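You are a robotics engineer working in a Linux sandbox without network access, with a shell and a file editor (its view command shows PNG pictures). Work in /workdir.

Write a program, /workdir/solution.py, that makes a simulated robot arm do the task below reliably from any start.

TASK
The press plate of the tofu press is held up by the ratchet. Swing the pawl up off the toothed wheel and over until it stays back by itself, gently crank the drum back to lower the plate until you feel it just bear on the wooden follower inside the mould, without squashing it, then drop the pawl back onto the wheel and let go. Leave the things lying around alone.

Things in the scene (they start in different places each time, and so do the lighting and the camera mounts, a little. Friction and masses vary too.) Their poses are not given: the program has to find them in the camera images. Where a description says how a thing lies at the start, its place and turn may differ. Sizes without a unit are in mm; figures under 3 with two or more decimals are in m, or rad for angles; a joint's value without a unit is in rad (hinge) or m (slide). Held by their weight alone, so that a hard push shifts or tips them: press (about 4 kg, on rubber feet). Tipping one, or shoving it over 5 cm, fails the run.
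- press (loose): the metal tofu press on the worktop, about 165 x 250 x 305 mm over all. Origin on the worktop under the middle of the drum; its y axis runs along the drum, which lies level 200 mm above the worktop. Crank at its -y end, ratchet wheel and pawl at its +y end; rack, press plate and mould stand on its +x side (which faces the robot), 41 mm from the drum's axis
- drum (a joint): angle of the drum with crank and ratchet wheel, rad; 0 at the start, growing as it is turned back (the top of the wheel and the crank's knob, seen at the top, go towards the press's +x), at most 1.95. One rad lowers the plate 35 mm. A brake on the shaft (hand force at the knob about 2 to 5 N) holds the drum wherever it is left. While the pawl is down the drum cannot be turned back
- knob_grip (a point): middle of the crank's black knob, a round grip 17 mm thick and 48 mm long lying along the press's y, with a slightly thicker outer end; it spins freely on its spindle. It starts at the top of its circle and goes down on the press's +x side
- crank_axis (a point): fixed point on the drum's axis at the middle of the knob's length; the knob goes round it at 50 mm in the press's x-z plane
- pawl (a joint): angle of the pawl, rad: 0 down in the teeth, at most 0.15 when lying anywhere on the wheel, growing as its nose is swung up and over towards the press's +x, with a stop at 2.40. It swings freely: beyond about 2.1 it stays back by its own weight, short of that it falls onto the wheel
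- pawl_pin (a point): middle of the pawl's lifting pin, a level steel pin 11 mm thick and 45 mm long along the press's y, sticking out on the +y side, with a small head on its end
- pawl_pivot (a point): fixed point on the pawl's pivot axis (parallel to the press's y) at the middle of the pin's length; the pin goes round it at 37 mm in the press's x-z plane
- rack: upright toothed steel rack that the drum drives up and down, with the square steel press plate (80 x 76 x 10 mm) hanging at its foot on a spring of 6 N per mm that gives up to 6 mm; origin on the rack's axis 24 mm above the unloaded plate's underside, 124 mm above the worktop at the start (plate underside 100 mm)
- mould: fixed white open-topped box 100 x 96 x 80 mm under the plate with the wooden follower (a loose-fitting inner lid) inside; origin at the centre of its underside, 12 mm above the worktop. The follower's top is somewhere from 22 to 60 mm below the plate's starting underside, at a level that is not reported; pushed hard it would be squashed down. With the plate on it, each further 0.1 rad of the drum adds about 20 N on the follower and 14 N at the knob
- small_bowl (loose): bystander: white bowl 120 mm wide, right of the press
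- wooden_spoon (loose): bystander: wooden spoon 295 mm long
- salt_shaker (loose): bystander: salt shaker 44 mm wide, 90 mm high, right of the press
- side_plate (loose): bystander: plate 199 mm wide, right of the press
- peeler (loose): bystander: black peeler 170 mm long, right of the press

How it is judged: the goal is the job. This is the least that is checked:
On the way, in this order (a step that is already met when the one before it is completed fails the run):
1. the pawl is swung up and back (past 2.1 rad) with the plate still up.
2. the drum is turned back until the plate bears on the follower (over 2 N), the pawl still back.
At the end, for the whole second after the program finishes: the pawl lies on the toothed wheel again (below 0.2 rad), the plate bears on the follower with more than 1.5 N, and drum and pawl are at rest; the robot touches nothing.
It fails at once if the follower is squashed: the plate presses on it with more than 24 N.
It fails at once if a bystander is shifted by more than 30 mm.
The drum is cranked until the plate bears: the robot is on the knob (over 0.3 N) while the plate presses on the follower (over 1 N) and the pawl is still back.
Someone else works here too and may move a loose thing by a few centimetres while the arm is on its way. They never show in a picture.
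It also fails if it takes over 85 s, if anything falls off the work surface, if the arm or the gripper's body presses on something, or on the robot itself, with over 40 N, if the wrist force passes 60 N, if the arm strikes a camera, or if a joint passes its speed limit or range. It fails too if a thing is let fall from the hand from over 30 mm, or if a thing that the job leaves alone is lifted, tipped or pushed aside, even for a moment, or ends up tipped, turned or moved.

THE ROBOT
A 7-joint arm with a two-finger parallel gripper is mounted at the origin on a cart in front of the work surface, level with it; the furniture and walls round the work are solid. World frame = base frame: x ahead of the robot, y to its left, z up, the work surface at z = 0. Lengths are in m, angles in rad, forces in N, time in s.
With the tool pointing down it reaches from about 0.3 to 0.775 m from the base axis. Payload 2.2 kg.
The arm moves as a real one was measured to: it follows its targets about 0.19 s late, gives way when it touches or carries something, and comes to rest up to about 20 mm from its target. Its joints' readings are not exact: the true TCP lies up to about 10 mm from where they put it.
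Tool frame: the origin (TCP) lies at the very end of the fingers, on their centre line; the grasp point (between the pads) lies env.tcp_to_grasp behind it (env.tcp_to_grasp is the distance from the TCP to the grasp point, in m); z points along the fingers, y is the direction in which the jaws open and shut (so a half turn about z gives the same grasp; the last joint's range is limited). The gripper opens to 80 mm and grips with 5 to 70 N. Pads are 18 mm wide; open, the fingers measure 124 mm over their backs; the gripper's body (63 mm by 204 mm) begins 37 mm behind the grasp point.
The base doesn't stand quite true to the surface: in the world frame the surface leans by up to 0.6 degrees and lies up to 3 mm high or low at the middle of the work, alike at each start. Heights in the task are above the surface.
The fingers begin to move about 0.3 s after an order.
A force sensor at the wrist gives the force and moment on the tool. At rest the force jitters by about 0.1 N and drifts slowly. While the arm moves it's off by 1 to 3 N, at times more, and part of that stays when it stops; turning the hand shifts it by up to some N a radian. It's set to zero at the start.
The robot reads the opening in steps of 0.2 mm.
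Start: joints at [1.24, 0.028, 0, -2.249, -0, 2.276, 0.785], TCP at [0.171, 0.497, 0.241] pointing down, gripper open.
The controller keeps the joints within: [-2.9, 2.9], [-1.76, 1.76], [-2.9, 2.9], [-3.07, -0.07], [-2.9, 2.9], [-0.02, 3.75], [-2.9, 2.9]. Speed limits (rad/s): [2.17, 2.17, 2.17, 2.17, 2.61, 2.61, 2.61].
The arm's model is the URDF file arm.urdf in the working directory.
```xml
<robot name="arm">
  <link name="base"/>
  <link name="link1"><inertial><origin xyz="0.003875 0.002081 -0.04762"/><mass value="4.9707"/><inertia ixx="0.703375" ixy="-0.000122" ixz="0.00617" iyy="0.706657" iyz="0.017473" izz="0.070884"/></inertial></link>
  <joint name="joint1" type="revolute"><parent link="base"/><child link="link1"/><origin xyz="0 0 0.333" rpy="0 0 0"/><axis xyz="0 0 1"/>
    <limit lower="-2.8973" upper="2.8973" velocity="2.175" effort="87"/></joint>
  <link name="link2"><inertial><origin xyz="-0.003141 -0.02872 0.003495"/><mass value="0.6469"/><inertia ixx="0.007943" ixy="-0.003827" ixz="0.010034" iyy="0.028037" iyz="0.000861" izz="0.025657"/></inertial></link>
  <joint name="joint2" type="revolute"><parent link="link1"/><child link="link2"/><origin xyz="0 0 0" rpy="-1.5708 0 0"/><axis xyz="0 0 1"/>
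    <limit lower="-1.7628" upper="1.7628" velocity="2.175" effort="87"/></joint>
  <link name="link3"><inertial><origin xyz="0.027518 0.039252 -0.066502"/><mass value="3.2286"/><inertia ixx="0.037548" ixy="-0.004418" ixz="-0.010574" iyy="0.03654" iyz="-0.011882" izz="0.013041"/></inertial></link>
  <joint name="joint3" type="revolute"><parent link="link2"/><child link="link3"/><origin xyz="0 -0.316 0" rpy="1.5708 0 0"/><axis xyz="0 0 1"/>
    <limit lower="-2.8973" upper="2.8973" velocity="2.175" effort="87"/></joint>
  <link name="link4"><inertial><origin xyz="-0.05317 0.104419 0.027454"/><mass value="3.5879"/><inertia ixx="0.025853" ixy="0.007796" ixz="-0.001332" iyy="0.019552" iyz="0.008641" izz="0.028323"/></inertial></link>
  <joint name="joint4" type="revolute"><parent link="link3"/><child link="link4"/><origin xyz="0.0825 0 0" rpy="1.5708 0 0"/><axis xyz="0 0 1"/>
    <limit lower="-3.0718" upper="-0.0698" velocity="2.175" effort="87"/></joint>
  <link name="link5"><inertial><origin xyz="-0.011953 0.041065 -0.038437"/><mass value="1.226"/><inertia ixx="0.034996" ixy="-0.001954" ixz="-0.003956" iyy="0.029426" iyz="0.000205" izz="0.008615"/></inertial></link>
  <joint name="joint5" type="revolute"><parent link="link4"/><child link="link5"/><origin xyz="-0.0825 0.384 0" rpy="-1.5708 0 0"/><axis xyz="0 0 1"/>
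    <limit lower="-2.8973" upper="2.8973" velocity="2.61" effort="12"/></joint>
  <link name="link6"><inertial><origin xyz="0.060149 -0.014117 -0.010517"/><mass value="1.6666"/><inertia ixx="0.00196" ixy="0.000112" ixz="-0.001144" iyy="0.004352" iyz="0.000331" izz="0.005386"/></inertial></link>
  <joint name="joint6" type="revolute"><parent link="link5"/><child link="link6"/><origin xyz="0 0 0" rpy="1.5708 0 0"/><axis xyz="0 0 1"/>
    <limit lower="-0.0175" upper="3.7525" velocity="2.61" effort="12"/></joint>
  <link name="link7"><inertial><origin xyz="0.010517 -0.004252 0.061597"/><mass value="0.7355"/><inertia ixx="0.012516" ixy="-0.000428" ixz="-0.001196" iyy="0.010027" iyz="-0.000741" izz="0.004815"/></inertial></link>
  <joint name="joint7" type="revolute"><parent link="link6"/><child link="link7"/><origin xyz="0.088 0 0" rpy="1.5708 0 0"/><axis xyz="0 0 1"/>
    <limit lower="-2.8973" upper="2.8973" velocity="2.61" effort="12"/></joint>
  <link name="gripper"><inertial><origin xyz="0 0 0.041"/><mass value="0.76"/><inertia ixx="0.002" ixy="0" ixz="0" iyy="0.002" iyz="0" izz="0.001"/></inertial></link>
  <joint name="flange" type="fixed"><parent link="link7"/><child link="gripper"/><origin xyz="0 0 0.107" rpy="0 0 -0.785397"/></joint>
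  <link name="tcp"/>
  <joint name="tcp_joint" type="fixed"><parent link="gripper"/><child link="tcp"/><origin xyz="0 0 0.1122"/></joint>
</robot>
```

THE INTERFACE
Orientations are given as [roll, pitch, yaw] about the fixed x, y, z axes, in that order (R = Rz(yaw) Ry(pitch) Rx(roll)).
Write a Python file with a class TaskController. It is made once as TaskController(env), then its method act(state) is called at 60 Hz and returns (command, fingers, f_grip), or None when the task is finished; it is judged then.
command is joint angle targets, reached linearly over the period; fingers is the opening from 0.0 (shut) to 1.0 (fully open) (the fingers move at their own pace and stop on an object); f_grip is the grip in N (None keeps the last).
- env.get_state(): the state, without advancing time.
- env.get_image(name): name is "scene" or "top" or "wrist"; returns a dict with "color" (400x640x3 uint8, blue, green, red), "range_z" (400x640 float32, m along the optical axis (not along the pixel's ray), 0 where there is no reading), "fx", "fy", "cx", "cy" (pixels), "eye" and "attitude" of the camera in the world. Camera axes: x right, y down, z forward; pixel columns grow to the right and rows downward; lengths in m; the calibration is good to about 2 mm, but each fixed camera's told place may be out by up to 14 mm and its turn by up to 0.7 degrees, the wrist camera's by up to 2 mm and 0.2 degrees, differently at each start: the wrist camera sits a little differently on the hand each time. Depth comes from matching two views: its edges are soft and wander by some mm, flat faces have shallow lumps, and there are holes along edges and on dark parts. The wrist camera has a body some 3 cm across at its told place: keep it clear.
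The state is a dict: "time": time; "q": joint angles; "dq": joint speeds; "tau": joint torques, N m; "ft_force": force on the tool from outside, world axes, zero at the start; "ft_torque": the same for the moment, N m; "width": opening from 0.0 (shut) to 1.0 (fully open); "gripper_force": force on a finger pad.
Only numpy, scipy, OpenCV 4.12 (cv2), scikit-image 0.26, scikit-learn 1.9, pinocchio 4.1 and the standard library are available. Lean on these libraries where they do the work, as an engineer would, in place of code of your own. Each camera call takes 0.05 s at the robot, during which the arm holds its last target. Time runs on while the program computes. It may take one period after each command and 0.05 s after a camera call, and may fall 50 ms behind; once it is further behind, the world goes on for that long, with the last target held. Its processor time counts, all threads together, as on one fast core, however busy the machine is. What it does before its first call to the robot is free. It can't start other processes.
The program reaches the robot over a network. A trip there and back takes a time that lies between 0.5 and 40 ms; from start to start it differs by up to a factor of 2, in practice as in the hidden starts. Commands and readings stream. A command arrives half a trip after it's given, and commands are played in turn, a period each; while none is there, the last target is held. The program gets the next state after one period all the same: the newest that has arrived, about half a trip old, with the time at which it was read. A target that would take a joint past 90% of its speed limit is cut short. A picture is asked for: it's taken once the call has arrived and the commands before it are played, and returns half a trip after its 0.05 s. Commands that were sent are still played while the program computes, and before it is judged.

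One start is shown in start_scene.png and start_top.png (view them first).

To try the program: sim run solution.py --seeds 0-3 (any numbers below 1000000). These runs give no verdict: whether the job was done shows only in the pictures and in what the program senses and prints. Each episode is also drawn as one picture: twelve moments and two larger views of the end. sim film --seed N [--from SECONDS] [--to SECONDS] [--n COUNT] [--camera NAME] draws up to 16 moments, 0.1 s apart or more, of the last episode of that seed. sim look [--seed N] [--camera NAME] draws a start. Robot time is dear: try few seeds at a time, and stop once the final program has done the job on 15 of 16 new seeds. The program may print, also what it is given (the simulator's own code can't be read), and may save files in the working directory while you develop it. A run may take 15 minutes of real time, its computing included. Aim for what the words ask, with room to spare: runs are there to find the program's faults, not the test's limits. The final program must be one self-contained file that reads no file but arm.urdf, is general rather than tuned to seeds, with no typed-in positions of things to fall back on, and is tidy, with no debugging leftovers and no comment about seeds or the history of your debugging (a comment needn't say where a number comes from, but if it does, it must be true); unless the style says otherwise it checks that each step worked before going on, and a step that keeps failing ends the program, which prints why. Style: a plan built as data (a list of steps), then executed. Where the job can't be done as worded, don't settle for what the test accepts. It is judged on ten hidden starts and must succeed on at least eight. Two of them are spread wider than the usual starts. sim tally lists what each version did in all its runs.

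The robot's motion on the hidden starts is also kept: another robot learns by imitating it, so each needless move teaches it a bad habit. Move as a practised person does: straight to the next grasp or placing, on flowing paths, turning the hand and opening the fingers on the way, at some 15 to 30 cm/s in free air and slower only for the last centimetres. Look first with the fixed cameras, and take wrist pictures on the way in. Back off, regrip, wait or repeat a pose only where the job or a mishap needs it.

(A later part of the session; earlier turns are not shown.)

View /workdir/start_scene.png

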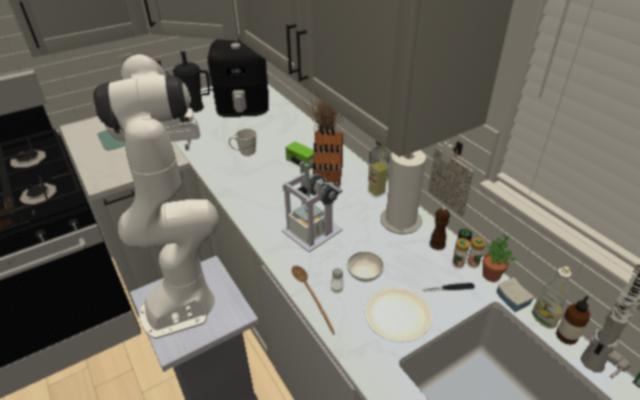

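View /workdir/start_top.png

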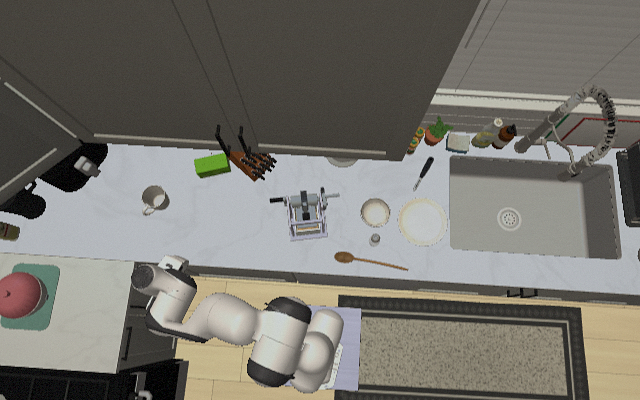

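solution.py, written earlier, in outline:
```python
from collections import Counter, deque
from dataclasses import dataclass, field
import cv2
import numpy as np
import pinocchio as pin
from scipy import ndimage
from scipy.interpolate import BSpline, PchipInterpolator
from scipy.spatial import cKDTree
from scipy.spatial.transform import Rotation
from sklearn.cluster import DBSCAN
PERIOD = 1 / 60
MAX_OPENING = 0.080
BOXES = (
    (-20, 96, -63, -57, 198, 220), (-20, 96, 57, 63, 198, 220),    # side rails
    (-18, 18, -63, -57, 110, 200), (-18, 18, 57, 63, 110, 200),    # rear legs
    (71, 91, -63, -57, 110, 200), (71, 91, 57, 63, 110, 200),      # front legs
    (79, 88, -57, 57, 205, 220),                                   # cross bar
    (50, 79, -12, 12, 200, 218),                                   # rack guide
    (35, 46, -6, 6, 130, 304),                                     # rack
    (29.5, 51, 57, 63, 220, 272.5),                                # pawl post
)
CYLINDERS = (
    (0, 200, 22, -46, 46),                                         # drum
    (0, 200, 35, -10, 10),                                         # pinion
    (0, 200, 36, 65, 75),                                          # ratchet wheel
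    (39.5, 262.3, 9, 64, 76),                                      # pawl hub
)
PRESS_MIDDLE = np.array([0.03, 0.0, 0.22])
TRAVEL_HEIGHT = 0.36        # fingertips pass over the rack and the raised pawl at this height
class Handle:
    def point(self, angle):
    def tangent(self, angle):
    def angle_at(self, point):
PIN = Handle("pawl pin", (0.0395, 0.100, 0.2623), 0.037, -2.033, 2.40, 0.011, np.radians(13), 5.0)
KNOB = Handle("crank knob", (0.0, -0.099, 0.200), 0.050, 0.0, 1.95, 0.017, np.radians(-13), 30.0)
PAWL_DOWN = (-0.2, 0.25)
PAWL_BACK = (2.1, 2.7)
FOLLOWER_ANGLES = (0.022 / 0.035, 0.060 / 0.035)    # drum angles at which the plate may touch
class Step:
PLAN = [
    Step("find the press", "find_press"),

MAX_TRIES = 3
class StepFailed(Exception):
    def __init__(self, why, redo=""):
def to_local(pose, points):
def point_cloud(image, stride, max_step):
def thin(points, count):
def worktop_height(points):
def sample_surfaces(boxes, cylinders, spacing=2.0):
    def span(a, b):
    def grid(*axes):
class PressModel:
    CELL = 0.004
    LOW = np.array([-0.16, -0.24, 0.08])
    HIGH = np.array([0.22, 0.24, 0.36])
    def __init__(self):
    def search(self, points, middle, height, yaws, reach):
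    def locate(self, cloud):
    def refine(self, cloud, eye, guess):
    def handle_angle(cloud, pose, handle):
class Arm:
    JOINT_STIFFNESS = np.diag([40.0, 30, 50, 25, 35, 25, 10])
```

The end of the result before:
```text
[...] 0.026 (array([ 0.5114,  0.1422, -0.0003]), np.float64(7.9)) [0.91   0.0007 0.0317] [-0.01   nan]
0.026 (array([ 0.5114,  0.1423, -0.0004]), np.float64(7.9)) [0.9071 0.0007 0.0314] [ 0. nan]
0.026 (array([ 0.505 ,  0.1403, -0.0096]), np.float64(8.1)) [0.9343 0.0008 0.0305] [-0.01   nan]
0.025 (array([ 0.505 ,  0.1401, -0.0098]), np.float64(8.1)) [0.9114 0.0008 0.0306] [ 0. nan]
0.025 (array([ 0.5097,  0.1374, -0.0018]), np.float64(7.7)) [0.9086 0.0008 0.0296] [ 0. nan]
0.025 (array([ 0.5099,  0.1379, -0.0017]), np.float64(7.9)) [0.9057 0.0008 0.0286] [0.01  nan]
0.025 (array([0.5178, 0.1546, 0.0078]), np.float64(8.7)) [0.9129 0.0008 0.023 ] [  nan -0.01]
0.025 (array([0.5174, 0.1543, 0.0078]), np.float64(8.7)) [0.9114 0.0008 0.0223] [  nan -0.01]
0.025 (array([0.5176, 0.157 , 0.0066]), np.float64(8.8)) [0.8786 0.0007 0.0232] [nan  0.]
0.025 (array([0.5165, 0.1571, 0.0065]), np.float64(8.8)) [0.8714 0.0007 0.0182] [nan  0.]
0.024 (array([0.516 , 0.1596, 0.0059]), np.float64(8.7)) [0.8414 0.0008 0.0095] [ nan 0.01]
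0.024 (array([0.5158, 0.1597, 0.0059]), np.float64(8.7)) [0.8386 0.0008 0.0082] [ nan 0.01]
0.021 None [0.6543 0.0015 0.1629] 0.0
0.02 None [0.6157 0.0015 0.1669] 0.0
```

```bash
cd /workdir; cat > dev/tail.py <<'E'


import pickle, glob, time as _t
_Base = TaskController
class TaskController(_Base):
    def __init__(s, env):
        s.log=[];s.looks=[];s.cur='';s.imgs=[]
        gi=env.get_image
        class E:
            get_state=staticmethod(env.get_state)
            def get_image(_,n):
                im=gi(n);s.imgs.append((n,s.state['time'],im));return im
        super().__init__(E())
        for n in ('find_press','reach','grip','swing','crank','release','withdraw'):
            def wrap(f,n=n):
                def g(**k):
                    s.cur=n+':'+(k['handle'].name[:4] if 'handle' in k else '');yield from f(**k)
                return g
            setattr(s,n,wrap(getattr(s,n)))
    def look(s):
        s.model.quality=None
        r=yield from super().look()
        s.looks.append((s.state['time'],s.cur,s.press.homogeneous,None if r is None else {h.name:round(float(a),2) for h,a in r.items()},getattr(s.model,'quality',None)))
        return r
    def act(s,st):
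        r=super().act(st)
        if r is not None: s.log.append(dict(st,cur=s.cur,wanted=s.wanted.copy(),cmd=r[0],press=None if s.press is None else s.press.homogeneous,f=s.force,ang=list(s.angles.values())))
        else:
            k=len(glob.glob('/workdir/dev/log_*.pkl'));print('log',k,'tilts',np.degrees(list(s.tilts.values())))
            pickle.dump((s.log,s.looks,s.imgs),open(f'/workdir/dev/log_{k}.pkl','wb'))
        return r
E
cat > dev/go.sh <<'E'
cd /workdir; cat solution.py dev/tail.py $2 > dev/trial.py; sim run dev/trial.py --seeds $1
E
cat > dev/show.py <<'E'
import sys,pickle;sys.path.insert(0,'.')
from solution import *
np.set_printoptions(precision=1,suppress=True,linewidth=170,floatmode='fixed')
log,looks,imgs=pickle.load(open(f'dev/log_{sys.argv[1]}.pkl','rb'));A=Arm();n=int(sys.argv[2])
for t,c,P,r,q in looks: print(round(t,2),c,P[:3,3]*1e3,np.degrees(np.arctan2(-P[1,0],-P[0,0])).round(1),r,q and np.round(q,4).tolist())
T=np.array([l['time'] for l in log]);W=np.array([A.fk(l['wanted']).translation for l in log])
if n:
 for i in range(0,len(log),n):
    l=log[i]
    if len(sys.argv)>3 and not any(k in l['cur'] for k in sys.argv[3:]):continue
    P=pin.SE3(l['press']);h=A.fk(l['q']).translation;w=np.array([np.interp(l['time']-.1,T,W[:,j]) for j in range(3)])
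    v=np.linalg.norm(A.jacobian(l['q'],A.tcp)[:3]@l['dq'])
    print(f"{l['time']:.2f} {l['cur']:12s}",P.actInv(h)*1e3,'err',P.rotation.T@(h-w)*1e3,f'v{v*1e3:.0f}','F',P.rotation.T@l['f'],f"w{l['width']*80:.1f} g{l['gripper_force']:.1f} a{l['ang'][0]:.2f} {l['ang'][1]:.3f}")
E
bash dev/go.sh 0-0; python dev/show.py 0 8
```

```text
seed 0: ran (24.38 s, 0.08 s of it while the program computed)
  peaks (forces smoothed over 0.04 s; joint_speed as a share of its limit): {'wrist_N': 10.36, 'joint_speed': 0.94}
  printed:
    The plate bears at 0.86 rad: 7.9 N at the knob, 3.9 N of it the brake.
    Done: the plate bears on the follower and the pawl is back on the wheel.
    log 0 tilts [30. 25.]
seed 0 drawn, picture: /workdir/pics/film_10_0.png
1 run
1.86 reach:pawl [515.5 152.4   6.7] 8.5 {'crank knob': 0.01} [0.9129, 0.0008, 0.0235]
2.3 reach:pawl [513.0 144.2   3.1] 8.3 {'pawl pin': 0.0} [0.9329, 0.0008, 0.0277]
2.81 reach:pawl [511.3 142.2   0.3] 8.6 {'pawl pin': -0.01} [0.8557, 0.0007, 0.0364]
7.06 reach:cran [511.3 144.6   1.5] 8.2 {} [0.9014, 0.0008, 0.0257]
8.08 reach:cran [515.7 155.8   6.7] 8.8 {'crank knob': 0.01} [0.9257, 0.0008, 0.0186]
8.59 reach:cran [515.3 156.3   6.0] 9.1 {'crank knob': 0.0} [0.8629, 0.0006, 0.0181]
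17.63 reach:pawl [514.2 147.9   4.7] 8.5 {'pawl pin': 2.38} [0.8971, 0.0008, 0.028]
18.13 reach:pawl [511.6 144.1   1.0] 8.3 {'pawl pin': 2.38} [0.8871, 0.0008, 0.0241]
22.94 withdraw: [511.9 143.2   0.8] 8.2 {'pawl pin': 0.04} [0.8943, 0.0008, 0.0298]
0.00 find_press:  [ 311.6 -365.0  230.6] err [0.0 0.0 0.0] v2 F [0.0 0.0 0.0] w80.1 g0.0 a0.00 0.000
0.24 reach:pawl   [ 311.5 -365.0  230.6] err [ 1.1 -2.3 -4.0] v5 F [0.0 0.0 0.0] w80.1 g0.0 a0.00 0.000
0.38 reach:pawl   [ 307.8 -359.9  235.3] err [  1.8  -6.2 -13.3] v130 F [0.0 0.0 0.0] w80.1 g0.0 a0.00 0.000
0.51 reach:pawl   [ 296.5 -343.8  255.4] err [ -1.0  -7.7 -15.4] v290 F [0.0 0.0 0.0] w76.0 g0.0 a0.00 0.000
0.64 reach:pawl   [ 280.4 -316.0  288.5] err [-4.7 -5.4 -6.4] v381 F [0.0 0.0 0.0] w63.6 g0.0 a0.00 0.000
0.78 reach:pawl   [ 265.6 -281.2  320.3] err [-5.7  0.9  5.6] v348 F [0.0 0.0 0.0] w50.3 g0.0 a0.00 0.000
0.91 reach:pawl   [ 253.9 -245.9  340.1] err [-2.5  5.5 10.0] v293 F [0.0 0.0 0.0] w42.6 g0.0 a0.00 0.000
1.04 reach:pawl   [ 243.1 -212.1  349.1] err [2.2 7.4 7.3] v256 F [0.0 0.0 0.0] w42.0 g0.0 a0.00 0.000
1.18 reach:pawl   [ 229.1 -181.7  352.5] err [4.0 5.0 2.4] v254 F [0.0 0.0 0.0] w42.0 g0.0 a0.00 0.000
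1.31 reach:pawl   [ 212.9 -151.0  353.9] err [ 3.8  2.4 -1.7] v267 F [0.0 0.0 0.0] w42.0 g0.0 a0.00 0.000
1.44 reach:pawl   [ 195.2 -118.6  355.8] err [ 2.3  1.2 -3.0] v282 F [0.0 0.0 0.0] w42.0 g0.0 a0.00 0.000
1.57 reach:pawl   [178.0 -85.6 357.7] err [ 1.4  0.6 -2.3] v280 F [0.0 0.0 0.0] w42.0 g0.0 a0.00 0.000
1.71 reach:pawl   [161.4 -51.7 358.8] err [ 1.1  0.9 -1.0] v285 F [0.0 0.0 0.0] w42.0 g0.0 a0.00 0.000
1.84 reach:pawl   [145.0 -17.4 358.9] err [1.5 1.8 0.2] v284 F [0.0 0.0 0.0] w42.0 g0.0 a0.00 0.000
2.03 reach:pawl   [121.7  19.3 359.2] err [4.3 4.3 0.5] v190 F [0.0 0.0 0.0] w42.0 g0.0 a0.00 0.010
2.17 reach:pawl   [111.0  36.3 354.9] err [ 12.1 -13.1   1.4] v186 F [0.0 0.0 0.0] w42.0 g0.0 a0.00 0.010
2.30 reach:pawl   [ 88.4  62.1 353.0] err [ 11.2 -16.2   5.6] v351 F [-0.3 -0.3  0.2] w42.0 g0.0 a0.00 0.010
2.49 reach:pawl   [ 50.8 121.8 331.3] err [-3.7 13.7  2.5] v320 F [0.0 0.0 0.0] w42.0 g0.0 a0.00 0.010
2.62 reach:pawl   [ 32.6 135.5 306.0] err [-10.4  21.3  -6.1] v228 F [0.0 0.0 0.0] w42.0 g0.0 a0.00 0.010
2.76 reach:pawl   [ 20.0 122.6 279.8] err [-10.8  12.7  -9.5] v267 F [-0.0 -1.8 -0.7] w42.0 g0.0 a0.00 0.010
2.96 reach:pawl   [  7.0  95.7 252.3] err [ -9.9  -9.9 -16.3] v119 F [-0.1 -3.1 -0.5] w42.0 g0.0 a-0.01 0.010
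3.09 reach:pawl   [  4.5  92.0 245.9] err [ -6.5 -10.5 -10.1] v28 F [ 0.2 -3.0  0.2] w42.0 g0.0 a-0.01 0.010
3.23 reach:pawl   [  3.5  94.0 243.7] err [-3.0 -6.2 -2.8] v20 F [ 0.7 -1.9 -0.1] w42.0 g0.0 a-0.01 0.010
3.36 reach:pawl   [  2.7  95.6 242.2] err [-0.3 -2.9  2.4] v18 F [ 0.7 -2.0  0.2] w42.0 g0.0 a-0.01 0.010
3.49 reach:pawl   [  1.9  96.6 240.0] err [ 1.0 -0.8  4.1] v20 F [ 0.8 -2.4  0.4] w42.0 g0.0 a-0.01 0.010
3.62 grip:pawl    [  1.5  97.1 237.8] err [ 1.3 -0.0  3.3] v13 F [ 0.8 -2.3 -0.1] w42.0 g0.0 a-0.01 0.010
3.76 grip:pawl    [  1.6  97.1 237.2] err [ 1.4 -0.0  2.7] v1 F [ 0.9 -2.3 -0.0] w42.0 g0.0 a-0.01 0.010
3.89 grip:pawl    [  1.6  97.1 237.2] err [ 1.4 -0.0  2.7] v1 F [ 0.8 -2.3  0.1] w42.0 g0.0 a-0.01 0.010
4.03 grip:pawl    [  1.6  97.1 237.2] err [ 1.4 -0.0  2.7] v1 F [ 0.6 -2.4  0.2] w33.6 g0.0 a-0.01 0.010
4.16 grip:pawl    [  1.6  97.1 237.2] err [ 1.4 -0.0  2.7] v1 F [ 0.1  0.1 -0.1] w20.6 g0.0 a-0.01 0.010
4.29 swing:       [  1.7  97.0 237.1] err [ 1.5 -0.0  2.5] v2 F [0.8 0.1 0.2] w10.6 g5.0 a-0.01 0.010
4.42 swing:       [  1.7  97.1 237.0] err [ 1.7 -0.0  2.1] v0 F [ 1.8 -0.1  0.5] w10.6 g5.0 a-0.01 0.010
4.56 swing:       [  1.6  97.1 237.0] err [ 2.9  0.0 -0.6] v1 F [ 2.5 -0.8  0.6] w10.6 g5.0 a-0.01 0.010
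4.69 swing:       [  1.1  97.1 238.3] err [ 3.9  0.1 -4.6] v8 F [ 1.7 -0.8 -2.2] w10.6 g5.0 a-0.01 0.010
4.83 swing:       [  1.2  97.2 238.9] err [  5.1   0.1 -11.4] v10 F [-0.0 -1.2 -6.3] w10.6 g5.0 a-0.01 0.010
4.96 swing:       [  1.3  97.3 241.1] err [  4.3   0.2 -18.0] v32 F [-3.1 -1.2 -9.5] w10.6 g5.0 a-0.01 0.010
5.09 swing:       [ -0.6  97.7 252.9] err [ -0.9   0.6 -15.6] v135 F [-3.9 -0.8 -3.5] w10.6 g5.0 a-0.01 0.010
5.22 swing:       [  2.2  98.3 269.7] err [-4.1  1.2 -7.1] v126 F [-1.9  0.1 -1.7] w10.6 g5.0 a-0.01 0.010
5.36 swing:       [  9.7  98.6 283.0] err [-4.7  1.5 -0.3] v103 F [-2.8 -0.6 -0.1] w10.6 g5.0 a-0.01 0.010
5.49 swing:       [ 18.6  98.7 291.6] err [-4.7  1.6  4.6] v84 F [-2.7 -0.5  1.9] w10.6 g5.0 a-0.01 0.010
5.62 swing:       [ 27.3  98.7 296.5] err [-4.5  1.6  8.2] v66 F [-2.6 -0.8  3.5] w10.6 g5.1 a-0.01 0.010
5.76 swing:       [ 34.5  98.6 299.0] err [-4.2  1.5 11.0] v49 F [-2.6  0.6  5.0] w10.4 g5.1 a-0.01 0.010
5.89 swing:       [ 39.8  98.4 299.9] err [-3.7  1.4 13.0] v31 F [-1.7  1.0  5.6] w10.4 g5.1 a-0.01 0.010
6.03 swing:       [ 42.6  98.5 300.1] err [-3.1  1.4 13.9] v11 F [-1.2 -0.1  6.0] w10.2 g5.1 a-0.01 0.010
6.16 release:pawl [ 42.9  98.5 300.1] err [-2.8  1.4 14.0] v1 F [-1.1 -0.0  5.6] w10.2 g5.1 a2.21 0.010
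6.29 release:pawl [ 42.9  98.5 300.1] err [-2.8  1.4 14.0] v1 F [-1.1 -0.1  5.5] w10.2 g5.1 a2.21 0.010
6.42 release:pawl [ 43.1  98.5 299.8] err [-2.7  1.4 13.6] v30 F [-0.8  0.0  3.7] w11.8 g0.0 a2.21 0.010
6.56 release:pawl [ 45.3  98.2 293.3] err [-0.4  1.1  7.1] v51 F [ 0.8  0.5 -0.3] w23.4 g0.0 a2.21 0.010
6.69 reach:cran   [ 46.0  98.0 288.9] err [0.3 0.9 2.8] v18 F [0.0 0.0 0.0] w36.5 g0.0 a2.21 0.010
6.83 reach:cran   [ 46.4  98.4 288.1] err [-1.1  0.5 -1.0] v18 F [0.0 0.0 0.0] w41.8 g0.0 a2.21 0.010
6.96 reach:cran   [ 51.2 102.1 292.9] err [-3.9  0.7 -9.3] v112 F [0.0 0.0 0.0] w42.0 g0.0 a2.21 0.010
7.15 reach:cran   [ 68.8 112.1 325.3] err [-2.5  4.3 -4.6] v253 F [0.0 0.0 0.0] w42.0 g0.0 a2.21 0.010
7.28 reach:cran   [ 81.5 114.7 349.4] err [5.0 7.9 7.8] v148 F [0.0 0.0 0.0] w42.0 g0.0 a2.21 0.010
7.42 reach:cran   [ 87.8 102.5 360.1] err [ 9.0 10.8  8.8] v181 F [0.0 0.0 0.0] w42.0 g0.0 a2.21 0.010
7.55 reach:cran   [ 86.7  70.3 364.4] err [9.0 8.3 6.5] v313 F [0.0 0.0 0.0] w42.0 g0.0 a2.21 0.010
7.68 reach:cran   [ 83.9  24.9 365.1] err [ 9.6 -0.1  3.8] v346 F [0.0 0.0 0.0] w42.0 g0.0 a2.21 0.010
7.82 reach:cran   [ 79.2 -18.2 362.8] err [ 9.5 -6.1  0.2] v301 F [0.0 0.0 0.0] w42.0 g0.0 a2.21 0.010
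7.95 reach:cran   [ 70.9 -57.0 360.6] err [ 6.9 -8.0 -0.8] v297 F [0.0 0.0 0.0] w42.0 g0.0 a2.21 0.010
8.08 reach:cran   [ 62.6 -88.7 350.1] err [ 1.9 -9.2  0.8] v294 F [-0.3 -0.3  0.1] w42.0 g0.0 a2.21 0.010
8.28 reach:cran   [  41.2 -126.6  327.3] err [ -5.9 -17.9  -7.3] v199 F [0.0 0.0 0.0] w42.0 g0.0 a2.21 0.010
8.41 reach:cran   [  28.1 -130.3  309.9] err [ -7.8 -14.1  -9.8] v161 F [0.0 0.0 0.0] w42.0 g0.0 a2.21 0.010
8.54 reach:cran   [  12.6 -118.2  293.4] err [-11.2  -6.3  -4.0] v230 F [-0.1 -0.2 -0.1] w42.0 g0.0 a2.21 0.010
8.73 reach:cran   [ -2.5 -94.2 270.0] err [-14.6  12.1  -6.5] v124 F [-1.2  3.0 -1.0] w42.0 g0.0 a2.21 0.000
8.87 reach:cran   [ -3.1 -91.3 262.0] err [-9.5 11.7 -2.0] v46 F [-0.6  1.9 -1.1] w42.0 g0.0 a2.21 0.000
9.00 reach:cran   [ -1.9 -93.8 256.4] err [-3.8  6.6  2.1] v46 F [ 0.2  1.8 -0.1] w42.0 g0.0 a2.21 0.000
9.13 reach:cran   [ -1.3 -96.0 250.9] err [0.0 2.5 3.7] v42 F [ 0.0  1.6 -0.3] w42.0 g0.0 a2.21 0.000
9.27 reach:cran   [ -1.3 -97.0 245.8] err [2.0 0.3 2.9] v34 F [-0.5  1.7 -0.5] w42.0 g0.0 a2.21 0.000
9.40 grip:cran    [ -1.1 -97.4 242.2] err [ 3.0 -0.7  1.0] v17 F [-0.8  1.4 -0.7] w42.0 g0.0 a2.21 0.000
9.53 grip:cran    [ -0.8 -97.3 241.4] err [ 3.3 -0.6  0.2] v1 F [-0.4  1.6 -0.7] w42.0 g0.0 a2.21 0.000
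9.67 grip:cran    [ -0.8 -97.3 241.4] err [ 3.3 -0.6  0.2] v1 F [-0.4  1.6 -0.5] w42.0 g0.0 a2.21 0.000
9.80 grip:cran    [ -0.8 -97.3 241.4] err [ 3.3 -0.6  0.2] v1 F [-0.3  1.5 -0.6] w32.0 g0.0 a2.21 0.000
9.93 grip:cran    [ -0.8 -97.3 241.4] err [ 3.3 -0.6  0.2] v1 F [-0.0 -0.0 -0.1] w18.9 g0.0 a2.21 0.000
10.07 crank:       [ -1.1 -97.2 241.7] err [ 3.0 -0.5  0.5] v2 F [-1.7 -0.6 -0.3] w15.5 g30.0 a2.21 -0.000
10.20 crank:       [ -1.1 -97.2 241.7] err [ 2.3 -0.5  0.5] v2 F [-1.8 -0.6 -0.2] w15.5 g30.0 a2.21 -0.000
10.33 crank:       [ -0.8 -97.3 241.6] err [ 0.5 -0.5  0.6] v5 F [-3.7 -0.3 -0.3] w15.5 g30.0 a2.21 0.006
10.47 crank:       [  0.9 -97.4 241.6] err [-1.1 -0.6  0.8] v21 F [-4.2 -0.5  0.1] w15.5 g30.0 a2.21 0.040
10.60 crank:       [  4.5 -97.5 241.3] err [-1.2 -0.8  1.1] v29 F [-4.3 -0.1  0.1] w15.5 g30.0 a2.21 0.111
10.73 crank:       [  8.3 -97.7 240.7] err [-1.0 -0.9  1.4] v29 F [-4.4  0.0  0.5] w15.5 g30.0 a2.21 0.189
10.87 crank:       [ 11.8 -97.8 239.9] err [-0.9 -1.1  1.7] v26 F [-3.7 -0.1  0.1] w15.5 g30.0 a2.21 0.262
11.00 crank:       [ 15.2 -98.0 238.9] err [-1.0 -1.2  2.0] v26 F [-4.3 -0.3  0.0] w15.5 g30.0 a2.21 0.332
11.13 crank:       [ 18.4 -98.1 237.7] err [-1.1 -1.3  2.4] v25 F [-3.9 -0.1  0.2] w15.5 g30.0 a2.21 0.400
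11.27 crank:       [ 21.4 -98.2 236.3] err [-1.1 -1.5  2.8] v24 F [-3.7 -0.8  0.4] w15.5 g30.0 a2.21 0.467
11.40 crank:       [ 23.7 -98.3 235.0] err [-0.8 -1.6  2.9] v14 F [-3.4 -0.7  0.7] w15.5 g30.0 a2.21 0.519
11.53 crank:       [ 24.7 -98.3 234.4] err [-1.2 -1.6  3.3] v5 F [-3.4 -1.1  0.9] w15.5 g30.0 a2.21 0.543
11.67 crank:       [ 25.4 -98.4 234.0] err [-1.8 -1.6  3.8] v6 F [-3.3 -1.0  1.9] w15.5 g30.0 a2.21 0.559
11.80 crank:       [ 26.4 -98.4 233.3] err [-2.1 -1.7  4.3] v10 F [-3.5 -0.8  2.1] w15.5 g30.0 a2.21 0.582
11.93 crank:       [ 27.5 -98.5 232.6] err [-2.2 -1.7  4.6] v11 F [-3.2 -0.8  2.3] w15.5 g30.0 a2.21 0.610
12.07 crank:       [ 28.7 -98.6 231.7] err [-2.3 -1.8  4.9] v10 F [-2.9 -0.7  2.4] w15.5 g30.0 a2.21 0.639
12.20 crank:       [ 29.8 -98.6 230.8] err [-2.3 -1.9  5.2] v11 F [-2.5 -0.9  3.0] w15.5 g30.0 a2.21 0.668
12.33 crank:       [ 30.9 -98.7 229.9] err [-2.3 -1.9  5.5] v11 F [-1.9 -1.1  3.5] w15.5 g30.0 a2.21 0.697
12.47 crank:       [ 32.1 -98.8 228.9] err [-2.3 -2.0  5.7] v13 F [-1.2 -1.3  4.1] w15.5 g30.0 a2.21 0.728
12.60 crank:       [ 33.2 -98.8 227.8] err [-2.2 -2.1  6.0] v12 F [-1.3 -1.2  4.6] w15.5 g30.0 a2.21 0.760
12.73 crank:       [ 34.4 -98.9 226.6] err [-2.0 -2.2  6.1] v12 F [-0.4 -0.8  4.8] w15.5 g30.0 a2.21 0.793
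12.87 crank:       [ 35.6 -99.0 225.3] err [-1.7 -2.2  6.2] v13 F [-0.0 -0.9  5.3] w15.5 g30.0 a2.21 0.829
13.00 crank:       [ 36.0 -99.0 224.9] err [-2.2 -2.3  7.1] v1 F [-0.6 -0.3  6.1] w15.5 g30.0 a2.21 0.841
13.13 crank:       [ 36.1 -99.1 224.7] err [-3.0 -2.3  8.5] v3 F [-0.7 -0.3  6.9] w15.5 g30.0 a2.21 0.844
13.27 crank:       [ 36.3 -99.1 224.5] err [-3.7 -2.4  9.7] v2 F [-0.6 -0.1  7.6] w15.5 g30.0 a2.21 0.849
13.40 crank:       [ 36.4 -99.2 224.4] err [-4.3 -2.4 11.0] v1 F [-0.4  0.2  8.3] w15.5 g30.0 a2.21 0.854
13.53 crank:       [ 36.5 -99.2 224.2] err [-4.9 -2.5 12.3] v2 F [-0.3  0.1  8.9] w15.5 g30.0 a2.21 0.858
13.67 crank:       [ 36.7 -99.2 224.0] err [-5.4 -2.5 13.7] v2 F [-0.3  0.4  9.6] w15.5 g30.0 a2.21 0.863
13.80 crank:       [ 36.8 -99.3 223.8] err [-5.9 -2.5 15.1] v3 F [-0.2  0.6 10.6] w15.5 g30.0 a2.21 0.865
13.93 crank:       [ 36.8 -99.3 224.0] err [-5.5 -2.5 14.1] v1 F [-0.2  0.8  7.1] w15.5 g30.0 a2.21 0.865
14.07 crank:       [ 37.0 -99.1 224.1] err [-4.6 -2.4 12.6] v1 F [-2.6 -0.3  5.3] w15.5 g30.0 a2.21 0.865
14.20 crank:       [ 37.0 -99.1 224.1] err [-3.9 -2.4 11.2] v0 F [-3.9 -0.7  4.1] w15.5 g30.0 a2.21 0.865
14.33 crank:       [ 37.0 -99.1 224.2] err [-3.1 -2.3  9.7] v1 F [-3.8 -0.7  3.2] w15.5 g30.0 a2.21 0.865
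14.47 crank:       [ 37.0 -99.0 224.3] err [-2.4 -2.3  8.3] v1 F [-4.1 -0.8  2.0] w15.5 g30.0 a2.21 0.865
14.60 crank:       [ 37.0 -99.0 224.3] err [-1.6 -2.2  7.2] v1 F [-4.4 -1.1  1.2] w15.5 g30.0 a2.21 0.865
14.73 crank:       [ 37.0 -99.0 224.3] err [-1.0 -2.2  6.1] v1 F [-4.5 -0.9  0.4] w15.5 g30.0 a2.21 0.865
14.87 crank:       [ 37.0 -99.0 224.4] err [-0.3 -2.2  5.2] v1 F [-4.5 -1.0 -0.3] w15.5 g30.0 a2.21 0.865
15.00 crank:       [ 37.0 -99.0 224.4] err [ 0.2 -2.2  4.5] v1 F [-4.5 -1.0 -0.7] w15.5 g30.0 a2.21 0.865
15.13 crank:       [ 37.0 -99.0 224.4] err [ 0.6 -2.2  3.8] v1 F [-4.5 -1.2 -0.8] w15.5 g30.0 a2.21 0.865
15.27 crank:       [ 37.0 -99.0 224.4] err [ 1.1 -2.2  3.2] v1 F [-4.3 -0.9 -1.0] w15.5 g30.0 a2.21 0.865
15.40 crank:       [ 37.0 -99.0 224.4] err [ 1.5 -2.2  2.7] v1 F [-4.2 -1.0 -1.3] w15.5 g30.0 a2.21 0.865
15.53 crank:       [ 36.9 -98.9 224.4] err [ 1.9 -2.2  2.2] v1 F [-4.1 -1.0 -1.5] w15.5 g30.0 a2.21 0.865
15.67 crank:       [ 36.9 -98.9 224.4] err [ 2.2 -2.2  1.8] v1 F [-4.1 -0.9 -1.5] w15.5 g30.0 a2.21 0.865
15.80 release:cran [ 36.9 -98.9 224.5] err [ 2.5 -2.2  1.4] v0 F [-4.1 -1.0 -1.7] w15.5 g30.0 a2.21 0.865
15.93 release:cran [ 36.9 -98.9 224.5] err [ 2.6 -2.2  1.4] v0 F [-4.0 -1.1 -1.7] w15.5 g30.0 a2.21 0.865
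16.07 release:cran [ 36.9 -98.9 224.5] err [ 2.6 -2.2  1.4] v2 F [-3.5 -1.0 -1.4] w16.3 g0.8 a2.21 0.865
16.20 release:cran [ 36.9 -98.9 224.4] err [ 2.6 -2.2  1.3] v2 F [0.0 0.0 0.1] w27.1 g0.0 a2.21 0.865
16.33 reach:pawl   [ 36.9 -98.9 224.4] err [ 2.6 -2.2  1.2] v1 F [0.0 0.0 0.0] w39.5 g0.0 a2.21 0.865
16.47 reach:pawl   [ 38.9 -98.2 225.2] err [ 1.3  0.3 -4.9] v45 F [0.0 0.0 0.0] w41.8 g0.0 a2.21 0.865
16.60 reach:pawl   [  45.6 -101.8  236.9] err [ -0.4   1.3 -11.1] v173 F [0.0 0.0 0.0] w42.0 g0.0 a2.21 0.865
16.73 reach:pawl   [  57.6 -111.7  265.8] err [ -1.8  -1.3 -11.0] v316 F [0.0 0.0 0.0] w42.0 g0.0 a2.21 0.865
16.87 reach:pawl   [  74.4 -123.7  307.1] err [ 0.9 -5.7  0.1] v342 F [0.0 0.0 0.0] w42.0 g0.0 a2.21 0.865
17.00 reach:pawl   [  89.0 -124.7  340.3] err [ 6.1 -8.1 12.0] v206 F [0.0 0.0 0.0] w42.0 g0.0 a2.21 0.865
17.13 reach:pawl   [  97.3 -109.3  355.7] err [ 8.1 -5.9 11.6] v177 F [0.0 0.0 0.0] w42.0 g0.0 a2.21 0.865
17.27 reach:pawl   [ 97.5 -80.5 360.8] err [ 5.1 -5.0  5.2] v280 F [0.0 0.0 0.0] w42.0 g0.0 a2.21 0.865
17.40 reach:pawl   [ 94.6 -35.2 361.4] err [2.3 3.5 0.6] v380 F [0.0 0.0 0.0] w42.0 g0.0 a2.21 0.865
17.53 reach:pawl   [ 93.9  12.8 359.5] err [ 3.7 14.2 -2.1] v320 F [0.0 0.0 0.0] w42.0 g0.0 a2.21 0.865
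17.73 reach:pawl   [ 88.4  62.6 356.7] err [ 6.8 15.2 -3.5] v222 F [0.0 0.0 0.0] w42.0 g0.0 a2.38 0.865
17.87 reach:pawl   [ 84.9  84.9 354.0] err [ 4.4  2.0 -0.4] v146 F [0.0 0.0 0.0] w42.0 g0.0 a2.38 0.865
18.00 reach:pawl   [ 79.6 108.0 346.9] err [2.1 3.2 1.0] v186 F [ 0.2  0.3 -0.1] w42.0 g0.0 a2.38 0.865
18.13 reach:pawl   [ 69.4 115.7 338.5] err [-0.8  8.9 -0.6] v124 F [-0.0  2.1 -0.7] w42.0 g0.0 a2.38 0.865
18.32 reach:pawl   [ 56.1 102.6 315.1] err [-5.5 -0.5 -5.0] v154 F [-1.0  0.8 -1.0] w42.0 g0.0 a2.38 0.865
18.46 reach:pawl   [ 50.6  95.0 301.3] err [-5.8 -6.5 -6.7] v101 F [-0.4 -0.0 -0.7] w42.0 g0.0 a2.38 0.865
18.59 reach:pawl   [ 47.7  94.4 291.7] err [-4.6 -5.5 -7.2] v54 F [-0.0  0.4 -0.9] w42.0 g0.0 a2.38 0.865
18.73 reach:pawl   [ 46.0  96.2 287.7] err [-3.3 -2.5 -5.1] v19 F [-0.5  0.7 -1.5] w42.0 g0.0 a2.38 0.865
18.86 reach:pawl   [ 45.2  97.1 287.5] err [-2.3 -0.8 -2.0] v7 F [-0.4  0.6 -1.1] w42.0 g0.0 a2.38 0.865
18.99 grip:pawl    [ 45.0  97.4 287.8] err [-2.2 -0.4 -0.9] v1 F [-0.5  1.1 -1.0] w42.0 g0.0 a2.38 0.865
19.12 grip:pawl    [ 44.9  97.4 288.9] err [-2.3 -0.3  0.2] v16 F [-0.4  1.2 -1.1] w42.0 g0.0 a2.38 0.865
19.26 grip:pawl    [ 44.7  97.5 291.2] err [-2.5 -0.2  2.5] v17 F [-0.1  0.6 -0.9] w37.9 g0.0 a2.38 0.865
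19.39 grip:pawl    [ 44.8  97.7 292.4] err [-2.4  0.0  3.7] v5 F [-0.2  0.8 -1.3] w25.7 g0.0 a2.38 0.865
19.52 grip:pawl    [ 45.7  97.8 291.7] err [-1.5  0.1  3.1] v12 F [-0.0  0.2  0.2] w12.4 g0.1 a2.38 0.865
19.66 swing:       [ 46.1  97.8 291.5] err [-1.1  0.1  2.8] v1 F [-0.6 -0.4  0.4] w10.6 g5.0 a2.38 0.865
19.79 swing:       [ 46.1  97.8 291.5] err [0.6 0.1 2.3] v1 F [-0.6 -0.2  0.4] w10.6 g5.0 a2.38 0.865
19.93 swing:       [ 45.6  97.7 291.8] err [4.1 0.0 1.5] v12 F [-0.1  0.3 -0.6] w10.6 g5.0 a2.38 0.865
20.06 swing:       [ 42.2  97.9 292.9] err [6.9 0.2 2.0] v42 F [1.7 0.2 0.4] w10.6 g5.0 a2.38 0.865
20.19 swing:       [ 35.5  98.1 294.3] err [7.7 0.3 4.1] v60 F [1.6 0.6 1.4] w10.6 g5.0 a2.38 0.865
20.32 swing:       [ 27.0  98.2 293.6] err [7.5 0.5 6.0] v68 F [1.0 0.5 1.2] w10.6 g5.0 a2.38 0.865
20.46 swing:       [ 18.3  98.3 289.1] err [6.7 0.6 6.3] v79 F [ 0.7 -0.5  1.5] w10.6 g5.0 a2.38 0.865
20.59 swing:       [ 10.1  98.4 282.4] err [5.0 0.6 6.2] v80 F [-0.0  0.0  1.6] w10.6 g5.0 a2.38 0.865
20.73 swing:       [  3.8  98.3 274.2] err [3.2 0.6 5.8] v74 F [-0.8 -0.2  1.0] w10.6 g5.0 a2.38 0.865
20.86 swing:       [ -0.2  98.3 266.0] err [1.6 0.6 5.5] v63 F [-1.2  0.1  1.7] w10.6 g5.0 a2.38 0.865
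20.99 swing:       [ -2.2  98.2 258.9] err [0.2 0.5 5.3] v47 F [-2.4  0.1  1.2] w10.6 g5.0 a2.38 0.865
21.12 swing:       [ -2.9  98.2 253.7] err [-0.9  0.5  5.3] v31 F [-5.0 -0.2  1.2] w10.6 g5.0 a2.38 0.865
21.26 swing:       [ -3.0  98.2 251.0] err [-1.5  0.4  5.5] v12 F [-7.0 -0.2  0.9] w10.8 g5.0 a2.38 0.865
21.39 release:pawl [ -3.1  98.1 250.6] err [-1.8  0.4  5.6] v2 F [-6.6 -0.5  0.7] w10.6 g5.0 a0.29 0.865
21.52 release:pawl [ -3.1  98.1 250.6] err [-1.8  0.4  5.6] v1 F [-5.8 -0.8  0.6] w10.6 g5.0 a0.29 0.865
21.66 release:pawl [ -3.1  98.1 250.6] err [-1.8  0.4  5.6] v2 F [-5.7 -0.6  0.6] w10.6 g5.0 a0.29 0.865
21.79 release:pawl [ -2.2  98.1 249.6] err [-0.9  0.4  4.6] v16 F [-0.4 -0.4  0.4] w19.2 g0.2 a0.29 0.865
21.93 withdraw:    [ -1.2  98.1 248.4] err [0.1 0.4 3.4] v3 F [-0.2  0.1  0.3] w32.0 g0.0 a0.29 0.865
22.06 withdraw:    [ -1.0  98.2 248.4] err [-0.5  0.1  2.1] v11 F [-0.5 -0.1  0.6] w41.2 g0.0 a0.29 0.865
22.19 withdraw:    [  3.8 100.0 251.3] err [-1.7 -0.9 -5.6] v91 F [-0.9 -0.5 -0.9] w42.0 g0.0 a0.29 0.865
22.32 withdraw:    [ 13.4 105.3 265.9] err [-0.5  0.5 -5.5] v168 F [-0.6 -0.2 -0.1] w42.0 g0.0 a0.29 0.865
22.46 withdraw:    [ 23.5 109.5 285.0] err [2.9 1.6 2.0] v152 F [-0.1 -0.3  0.4] w42.0 g0.0 a0.29 0.865
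22.59 withdraw:    [ 31.6 111.1 299.3] err [5.8 0.8 7.1] v93 F [0.3 0.0 1.1] w42.0 g0.0 a0.29 0.865
22.73 withdraw:    [ 36.5 111.2 306.3] err [ 6.9 -0.8  7.6] v37 F [0.1 0.2 0.9] w42.0 g0.0 a0.29 0.865
22.86 withdraw:    [ 37.9 111.2 307.9] err [ 5.9 -1.8  5.2] v6 F [-0.4 -0.3  0.5] w42.0 g0.0 a0.29 0.865
```

View /workdir/pics/film_10_0.png

```bash
cd /workdir; sim film --seed 0 --from 4.2 --to 7.0 --n 12 --camera wrist
```

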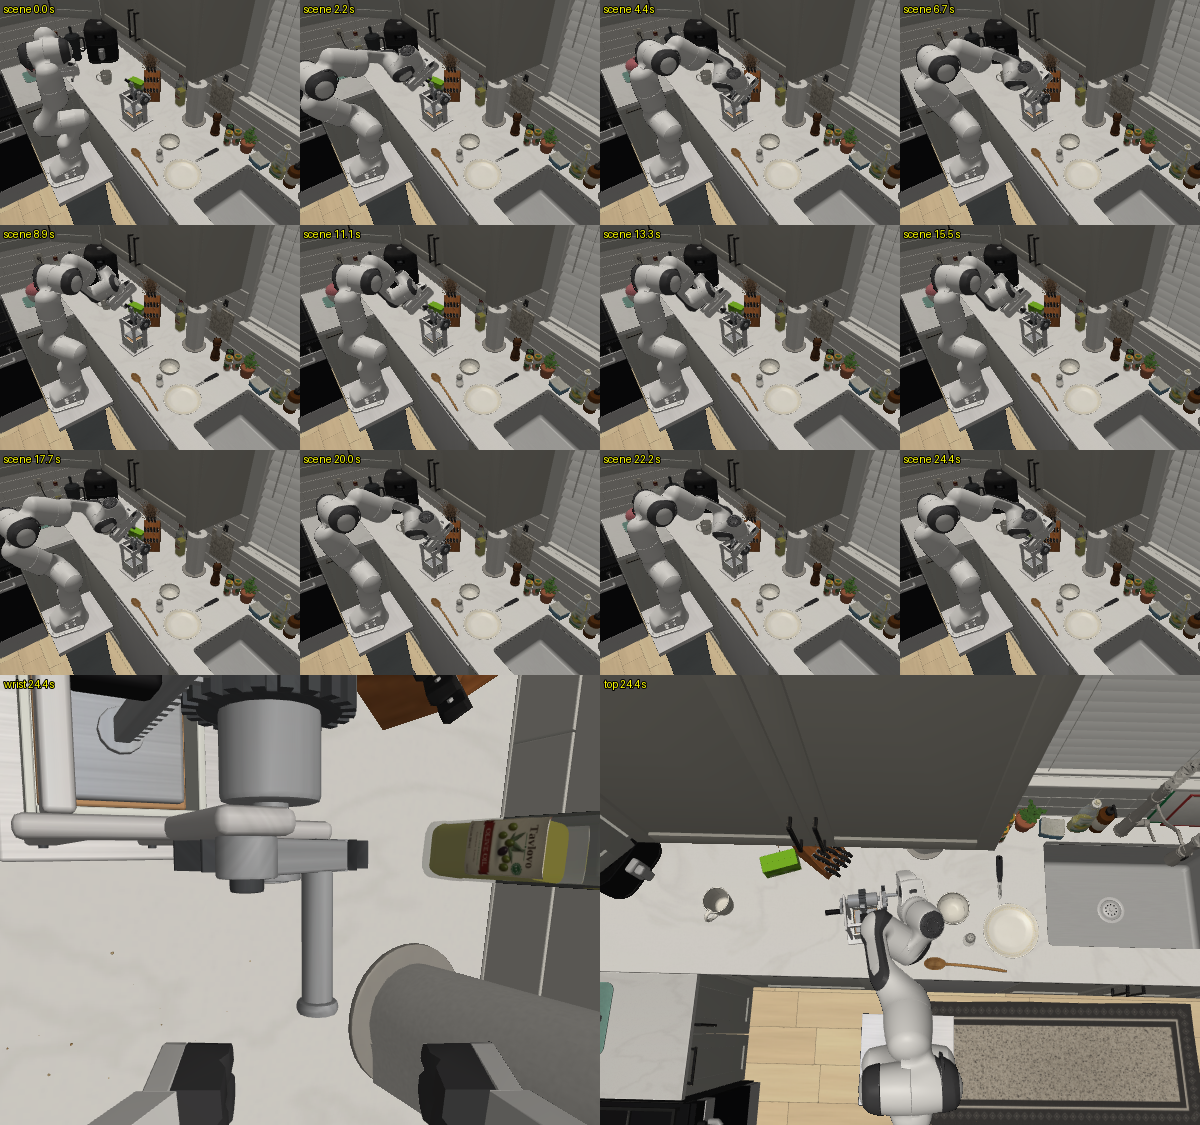

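```text
picture: /workdir/pics/part_0_0.png
```

View /workdir/pics/part_0_0.png

```bash
cd /workdir; python - <<'E'
import sys,pickle;sys.path.insert(0,'.')
from solution import *
np.set_printoptions(precision=2,suppress=True,linewidth=170)
log,looks,imgs=pickle.load(open('dev/log_0.pkl','rb'));A=Arm()
for l in log[:500:12]:print(round(l['time'],2),l['wanted'],l['dq'])
for l in log:
  if 'swing' in l['cur'] and int(l['time']*60)%6==0:
    P=pin.SE3(l['press']);h=P.actInv(A.fk(l['q']));print(round(l['time'],2),'F tool',h.rotation.T@P.rotation.T@l['f'])
print([ (round(a['time'],2),round(b['time']-a['time'],3)) for a,b in zip(log,log[1:]) if b['time']-a['time']>.02])
E
```

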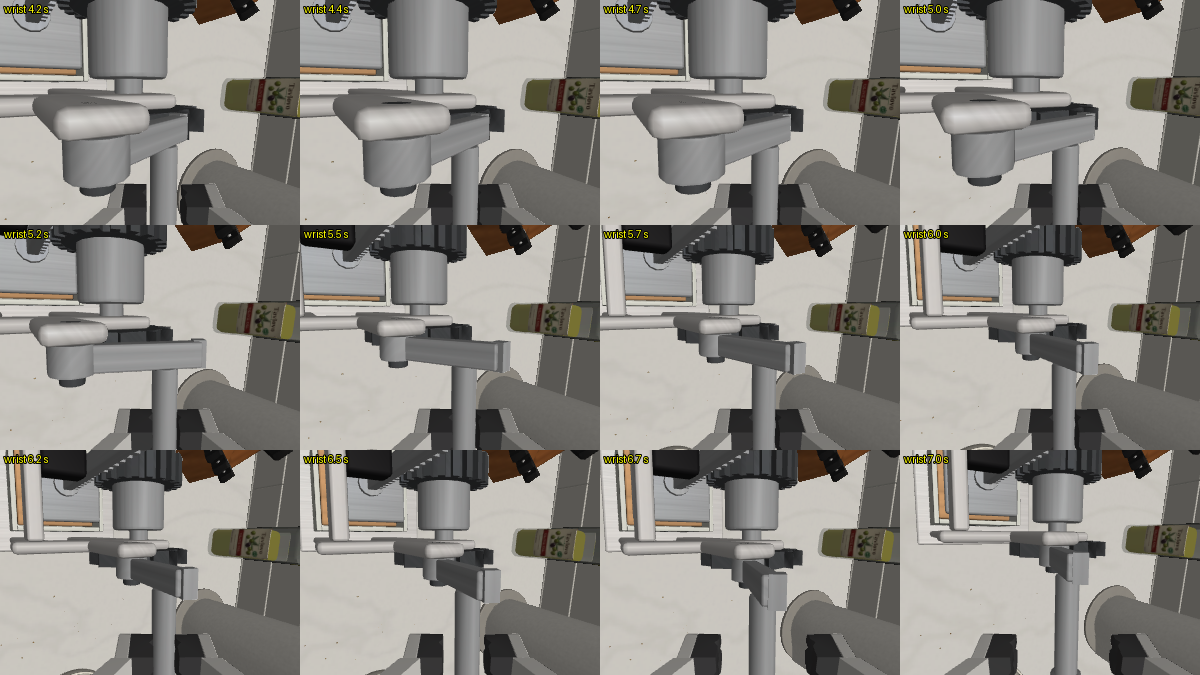

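```text
0.0 [ 1.24  0.03  0.   -2.25 -0.    2.28  0.79] [-0. -0. -0. -0.  0.  0.  0.]
0.31 [ 1.22 -0.03  0.   -2.26 -0.    2.23  0.76] [-0.07 -0.08  0.   -0.   -0.   -0.15 -0.1 ]
0.51 [ 1.16 -0.15  0.   -2.3  -0.02  2.16  0.7 ] [-0.3  -0.59  0.   -0.12 -0.12 -0.43 -0.33]
0.71 [ 1.09 -0.27  0.   -2.36 -0.06  2.13  0.61] [-0.42 -0.91 -0.   -0.37 -0.16 -0.28 -0.5 ]
0.91 [ 1.   -0.4   0.   -2.44 -0.09  2.13  0.49] [-0.42 -0.76 -0.   -0.5  -0.19 -0.   -0.57]
1.11 [ 0.89 -0.52  0.   -2.53 -0.12  2.17  0.34] [-0.51 -0.57  0.   -0.51 -0.15  0.32 -0.72]
1.31 [ 0.76 -0.62  0.   -2.61 -0.13  2.24  0.16] [-0.65 -0.45  0.   -0.43 -0.02  0.38 -0.93]
1.51 [ 0.61 -0.7   0.   -2.69 -0.09  2.33 -0.07] [-0.77 -0.36 -0.   -0.36  0.21  0.44 -1.17]
1.71 [ 0.45 -0.74  0.   -2.75 -0.    2.43 -0.35] [-0.83 -0.2   0.   -0.28  0.47  0.48 -1.39]
1.97 [ 0.26 -0.7   0.   -2.77  0.2   2.55 -0.76] [-0.76  0.15 -0.   -0.06  0.7   0.39 -1.47]
2.17 [ 0.13 -0.59  0.   -2.73  0.41  2.61 -1.13] [-0.43  0.37 -0.    0.1   1.07  0.36 -1.79]
2.42 [ 0.04 -0.43  0.   -2.66  0.6   2.66 -1.42] [-0.68  1.05 -0.    0.58  1.    0.17 -1.76]
2.62 [ 0.07 -0.32  0.   -2.63  0.69  2.75 -1.52] [ 0.15  0.73 -0.    0.19  0.29  0.43 -0.22]
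2.89 [ 0.11 -0.2   0.   -2.6   0.81  2.83 -1.62] [ 0.38  0.41  0.    0.07  0.45  0.39 -0.18]
3.09 [ 0.13 -0.14  0.   -2.57  0.88  2.87 -1.68] [ 0.04  0.09 -0.    0.04  0.35  0.1  -0.36]
3.29 [ 0.15 -0.1   0.   -2.56  0.93  2.89 -1.72] [ 0.    0.04 -0.    0.03  0.25  0.04 -0.25]
3.49 [ 0.15 -0.09  0.   -2.55  0.95  2.9  -1.74] [ 0.    0.06 -0.    0.03  0.09  0.02 -0.1 ]
3.69 [ 0.15 -0.08  0.   -2.55  0.95  2.9  -1.74] [-0.  0.  0.  0.  0. -0. -0.]
3.89 [ 0.15 -0.08  0.   -2.55  0.95  2.9  -1.74] [-0.  0. -0. -0.  0.  0. -0.]
4.09 [ 0.15 -0.08  0.   -2.55  0.95  2.9  -1.74] [-0.  0.  0.  0. -0. -0. -0.]
4.29 [ 0.15 -0.08  0.   -2.55  0.95  2.9  -1.74] [-0.  0.  0.  0.  0. -0.  0.]
4.49 [ 0.15 -0.09  0.   -2.54  0.93  2.89 -1.71] [-0.01 -0.   -0.    0.   -0.14 -0.02  0.11]
4.69 [ 0.14 -0.11  0.   -2.54  0.87  2.88 -1.66] [-0.05 -0.02 -0.    0.02 -0.31 -0.12  0.28]
4.89 [ 0.13 -0.14  0.   -2.55  0.8   2.85 -1.6 ] [-0.04 -0.04 -0.   -0.   -0.36 -0.08  0.33]
5.09 [ 0.12 -0.19  0.   -2.57  0.75  2.83 -1.54] [-0.04 -0.29 -0.   -0.01 -0.3  -0.12  0.31]
5.29 [ 0.12 -0.25  0.   -2.6   0.71  2.81 -1.51] [-0.05 -0.39 -0.   -0.17 -0.19 -0.13  0.18]
5.49 [ 0.11 -0.3   0.   -2.64  0.69  2.8  -1.5 ] [-0.02 -0.32 -0.   -0.21 -0.07 -0.04  0.06]
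5.69 [ 0.11 -0.33  0.   -2.67  0.69  2.8  -1.5 ] [-0.   -0.21 -0.   -0.17 -0.   -0.   -0.  ]
5.89 [ 0.11 -0.34  0.   -2.69  0.7   2.8  -1.5 ] [-0.   -0.11  0.   -0.1   0.05  0.01 -0.05]
6.09 [ 0.11 -0.34  0.   -2.69  0.7   2.8  -1.5 ] [ 0.  0.  0.  0.  0. -0. -0.]
6.29 [ 0.11 -0.34  0.   -2.69  0.7   2.8  -1.5 ] [ 0.  0.  0. -0. -0. -0.  0.]
6.49 [ 0.11 -0.34  0.   -2.69  0.7   2.8  -1.5 ] [ 0.    0.07 -0.   -0.05 -0.    0.   -0.  ]
6.69 [ 0.11 -0.35  0.   -2.69  0.69  2.8  -1.5 ] [ 0.    0.04 -0.    0.   -0.    0.   -0.  ]
6.89 [ 0.08 -0.43  0.   -2.71  0.62  2.73 -1.44] [-0.14 -0.17  0.   -0.04 -0.39 -0.24  0.27]
7.15 [ 0.04 -0.55  0.   -2.72  0.5   2.63 -1.34] [-0.27 -0.78  0.   -0.08 -0.62 -0.61  0.5 ]
7.35 [ 0.1  -0.59  0.   -2.73  0.37  2.63 -1.17] [ 0.22 -0.36 -0.   -0.12 -0.5  -0.03  0.71]
7.55 [ 0.24 -0.59  0.   -2.71  0.04  2.64 -0.76] [ 0.87  0.04  0.   -0.01 -1.63  0.3   2.17]
7.75 [ 0.39 -0.51  0.   -2.63 -0.3   2.56 -0.33] [ 0.84  0.46  0.    0.39 -1.94 -0.26  2.4 ]
7.95 [ 0.54 -0.38  0.   -2.49 -0.51  2.42 -0.02] [ 0.83  0.83 -0.    0.88 -1.08 -0.89  1.56]
8.21 [ 0.63 -0.23  0.   -2.38 -0.6   2.36  0.13] [ 0.28  0.86 -0.    0.6  -0.25 -0.2   0.47]
8.41 [ 0.61 -0.14  0.   -2.35 -0.64  2.42  0.17] [-0.21  0.36 -0.    0.07 -0.12  0.41  0.  ]
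8.67 [ 0.56 -0.06  0.   -2.35 -0.69  2.5   0.19] [-0.33  0.2   0.   -0.12 -0.23  0.43  0.06]
4.31 F tool [ 0.16 -0.86 -0.77]
4.41 F tool [ 0.32 -1.27 -1.3 ]
4.51 F tool [ 0.96 -1.67 -1.35]
4.61 F tool [ 1.2  -2.23 -1.09]
4.71 F tool [ 0.37 -2.72  1.96]
4.81 F tool [-0.05 -3.03  5.09]
4.91 F tool [-0.99 -2.15  9.3 ]
5.01 F tool [-0.69 -0.01  8.84]
5.11 F tool [-0.5   1.    4.25]
5.21 F tool [-0.66 -0.03  2.5 ]
5.31 F tool [-0.33  2.01  1.79]
5.41 F tool [0.89 2.71 0.98]
5.51 F tool [ 0.48  3.42 -0.49]
5.61 F tool [ 1.06  4.07 -1.34]
5.71 F tool [ 0.56  4.58 -2.32]
5.81 F tool [ 0.05  4.64 -3.43]
5.91 F tool [ 0.01  4.33 -4.06]
6.01 F tool [ 1.    4.21 -4.32]
19.61 F tool [ 0.28  0.78 -0.37]
19.71 F tool [ 0.23  0.78 -0.06]
19.81 F tool [0.17 0.71 0.06]
19.91 F tool [-0.27 -0.04  0.66]
20.01 F tool [-0.2  -1.16 -1.08]
20.11 F tool [-0.17 -1.04 -1.18]
20.21 F tool [-0.08 -0.67 -2.26]
20.31 F tool [-0.13 -0.42 -1.86]
20.41 F tool [ 0.36 -0.23 -1.55]
20.51 F tool [ 0.67  0.04 -1.51]
20.61 F tool [ 0.39  1.02 -1.09]
20.71 F tool [ 0.1   1.29 -0.53]
20.81 F tool [ 0.23  1.15 -0.85]
20.91 F tool [-0.05  2.36 -0.3 ]
21.01 F tool [-0.01  2.84  0.2 ]
21.11 F tool [-0.11  4.46  1.27]
21.21 F tool [-0.18  6.07  2.44]
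21.31 F tool [-0.21  6.43  3.11]
[(0.0, 0.125), (1.86, 0.075), (2.3, 0.075), (2.81, 0.083), (7.06, 0.075), (8.08, 0.075), (8.59, 0.075), (17.63, 0.083), (18.13, 0.075)]
```

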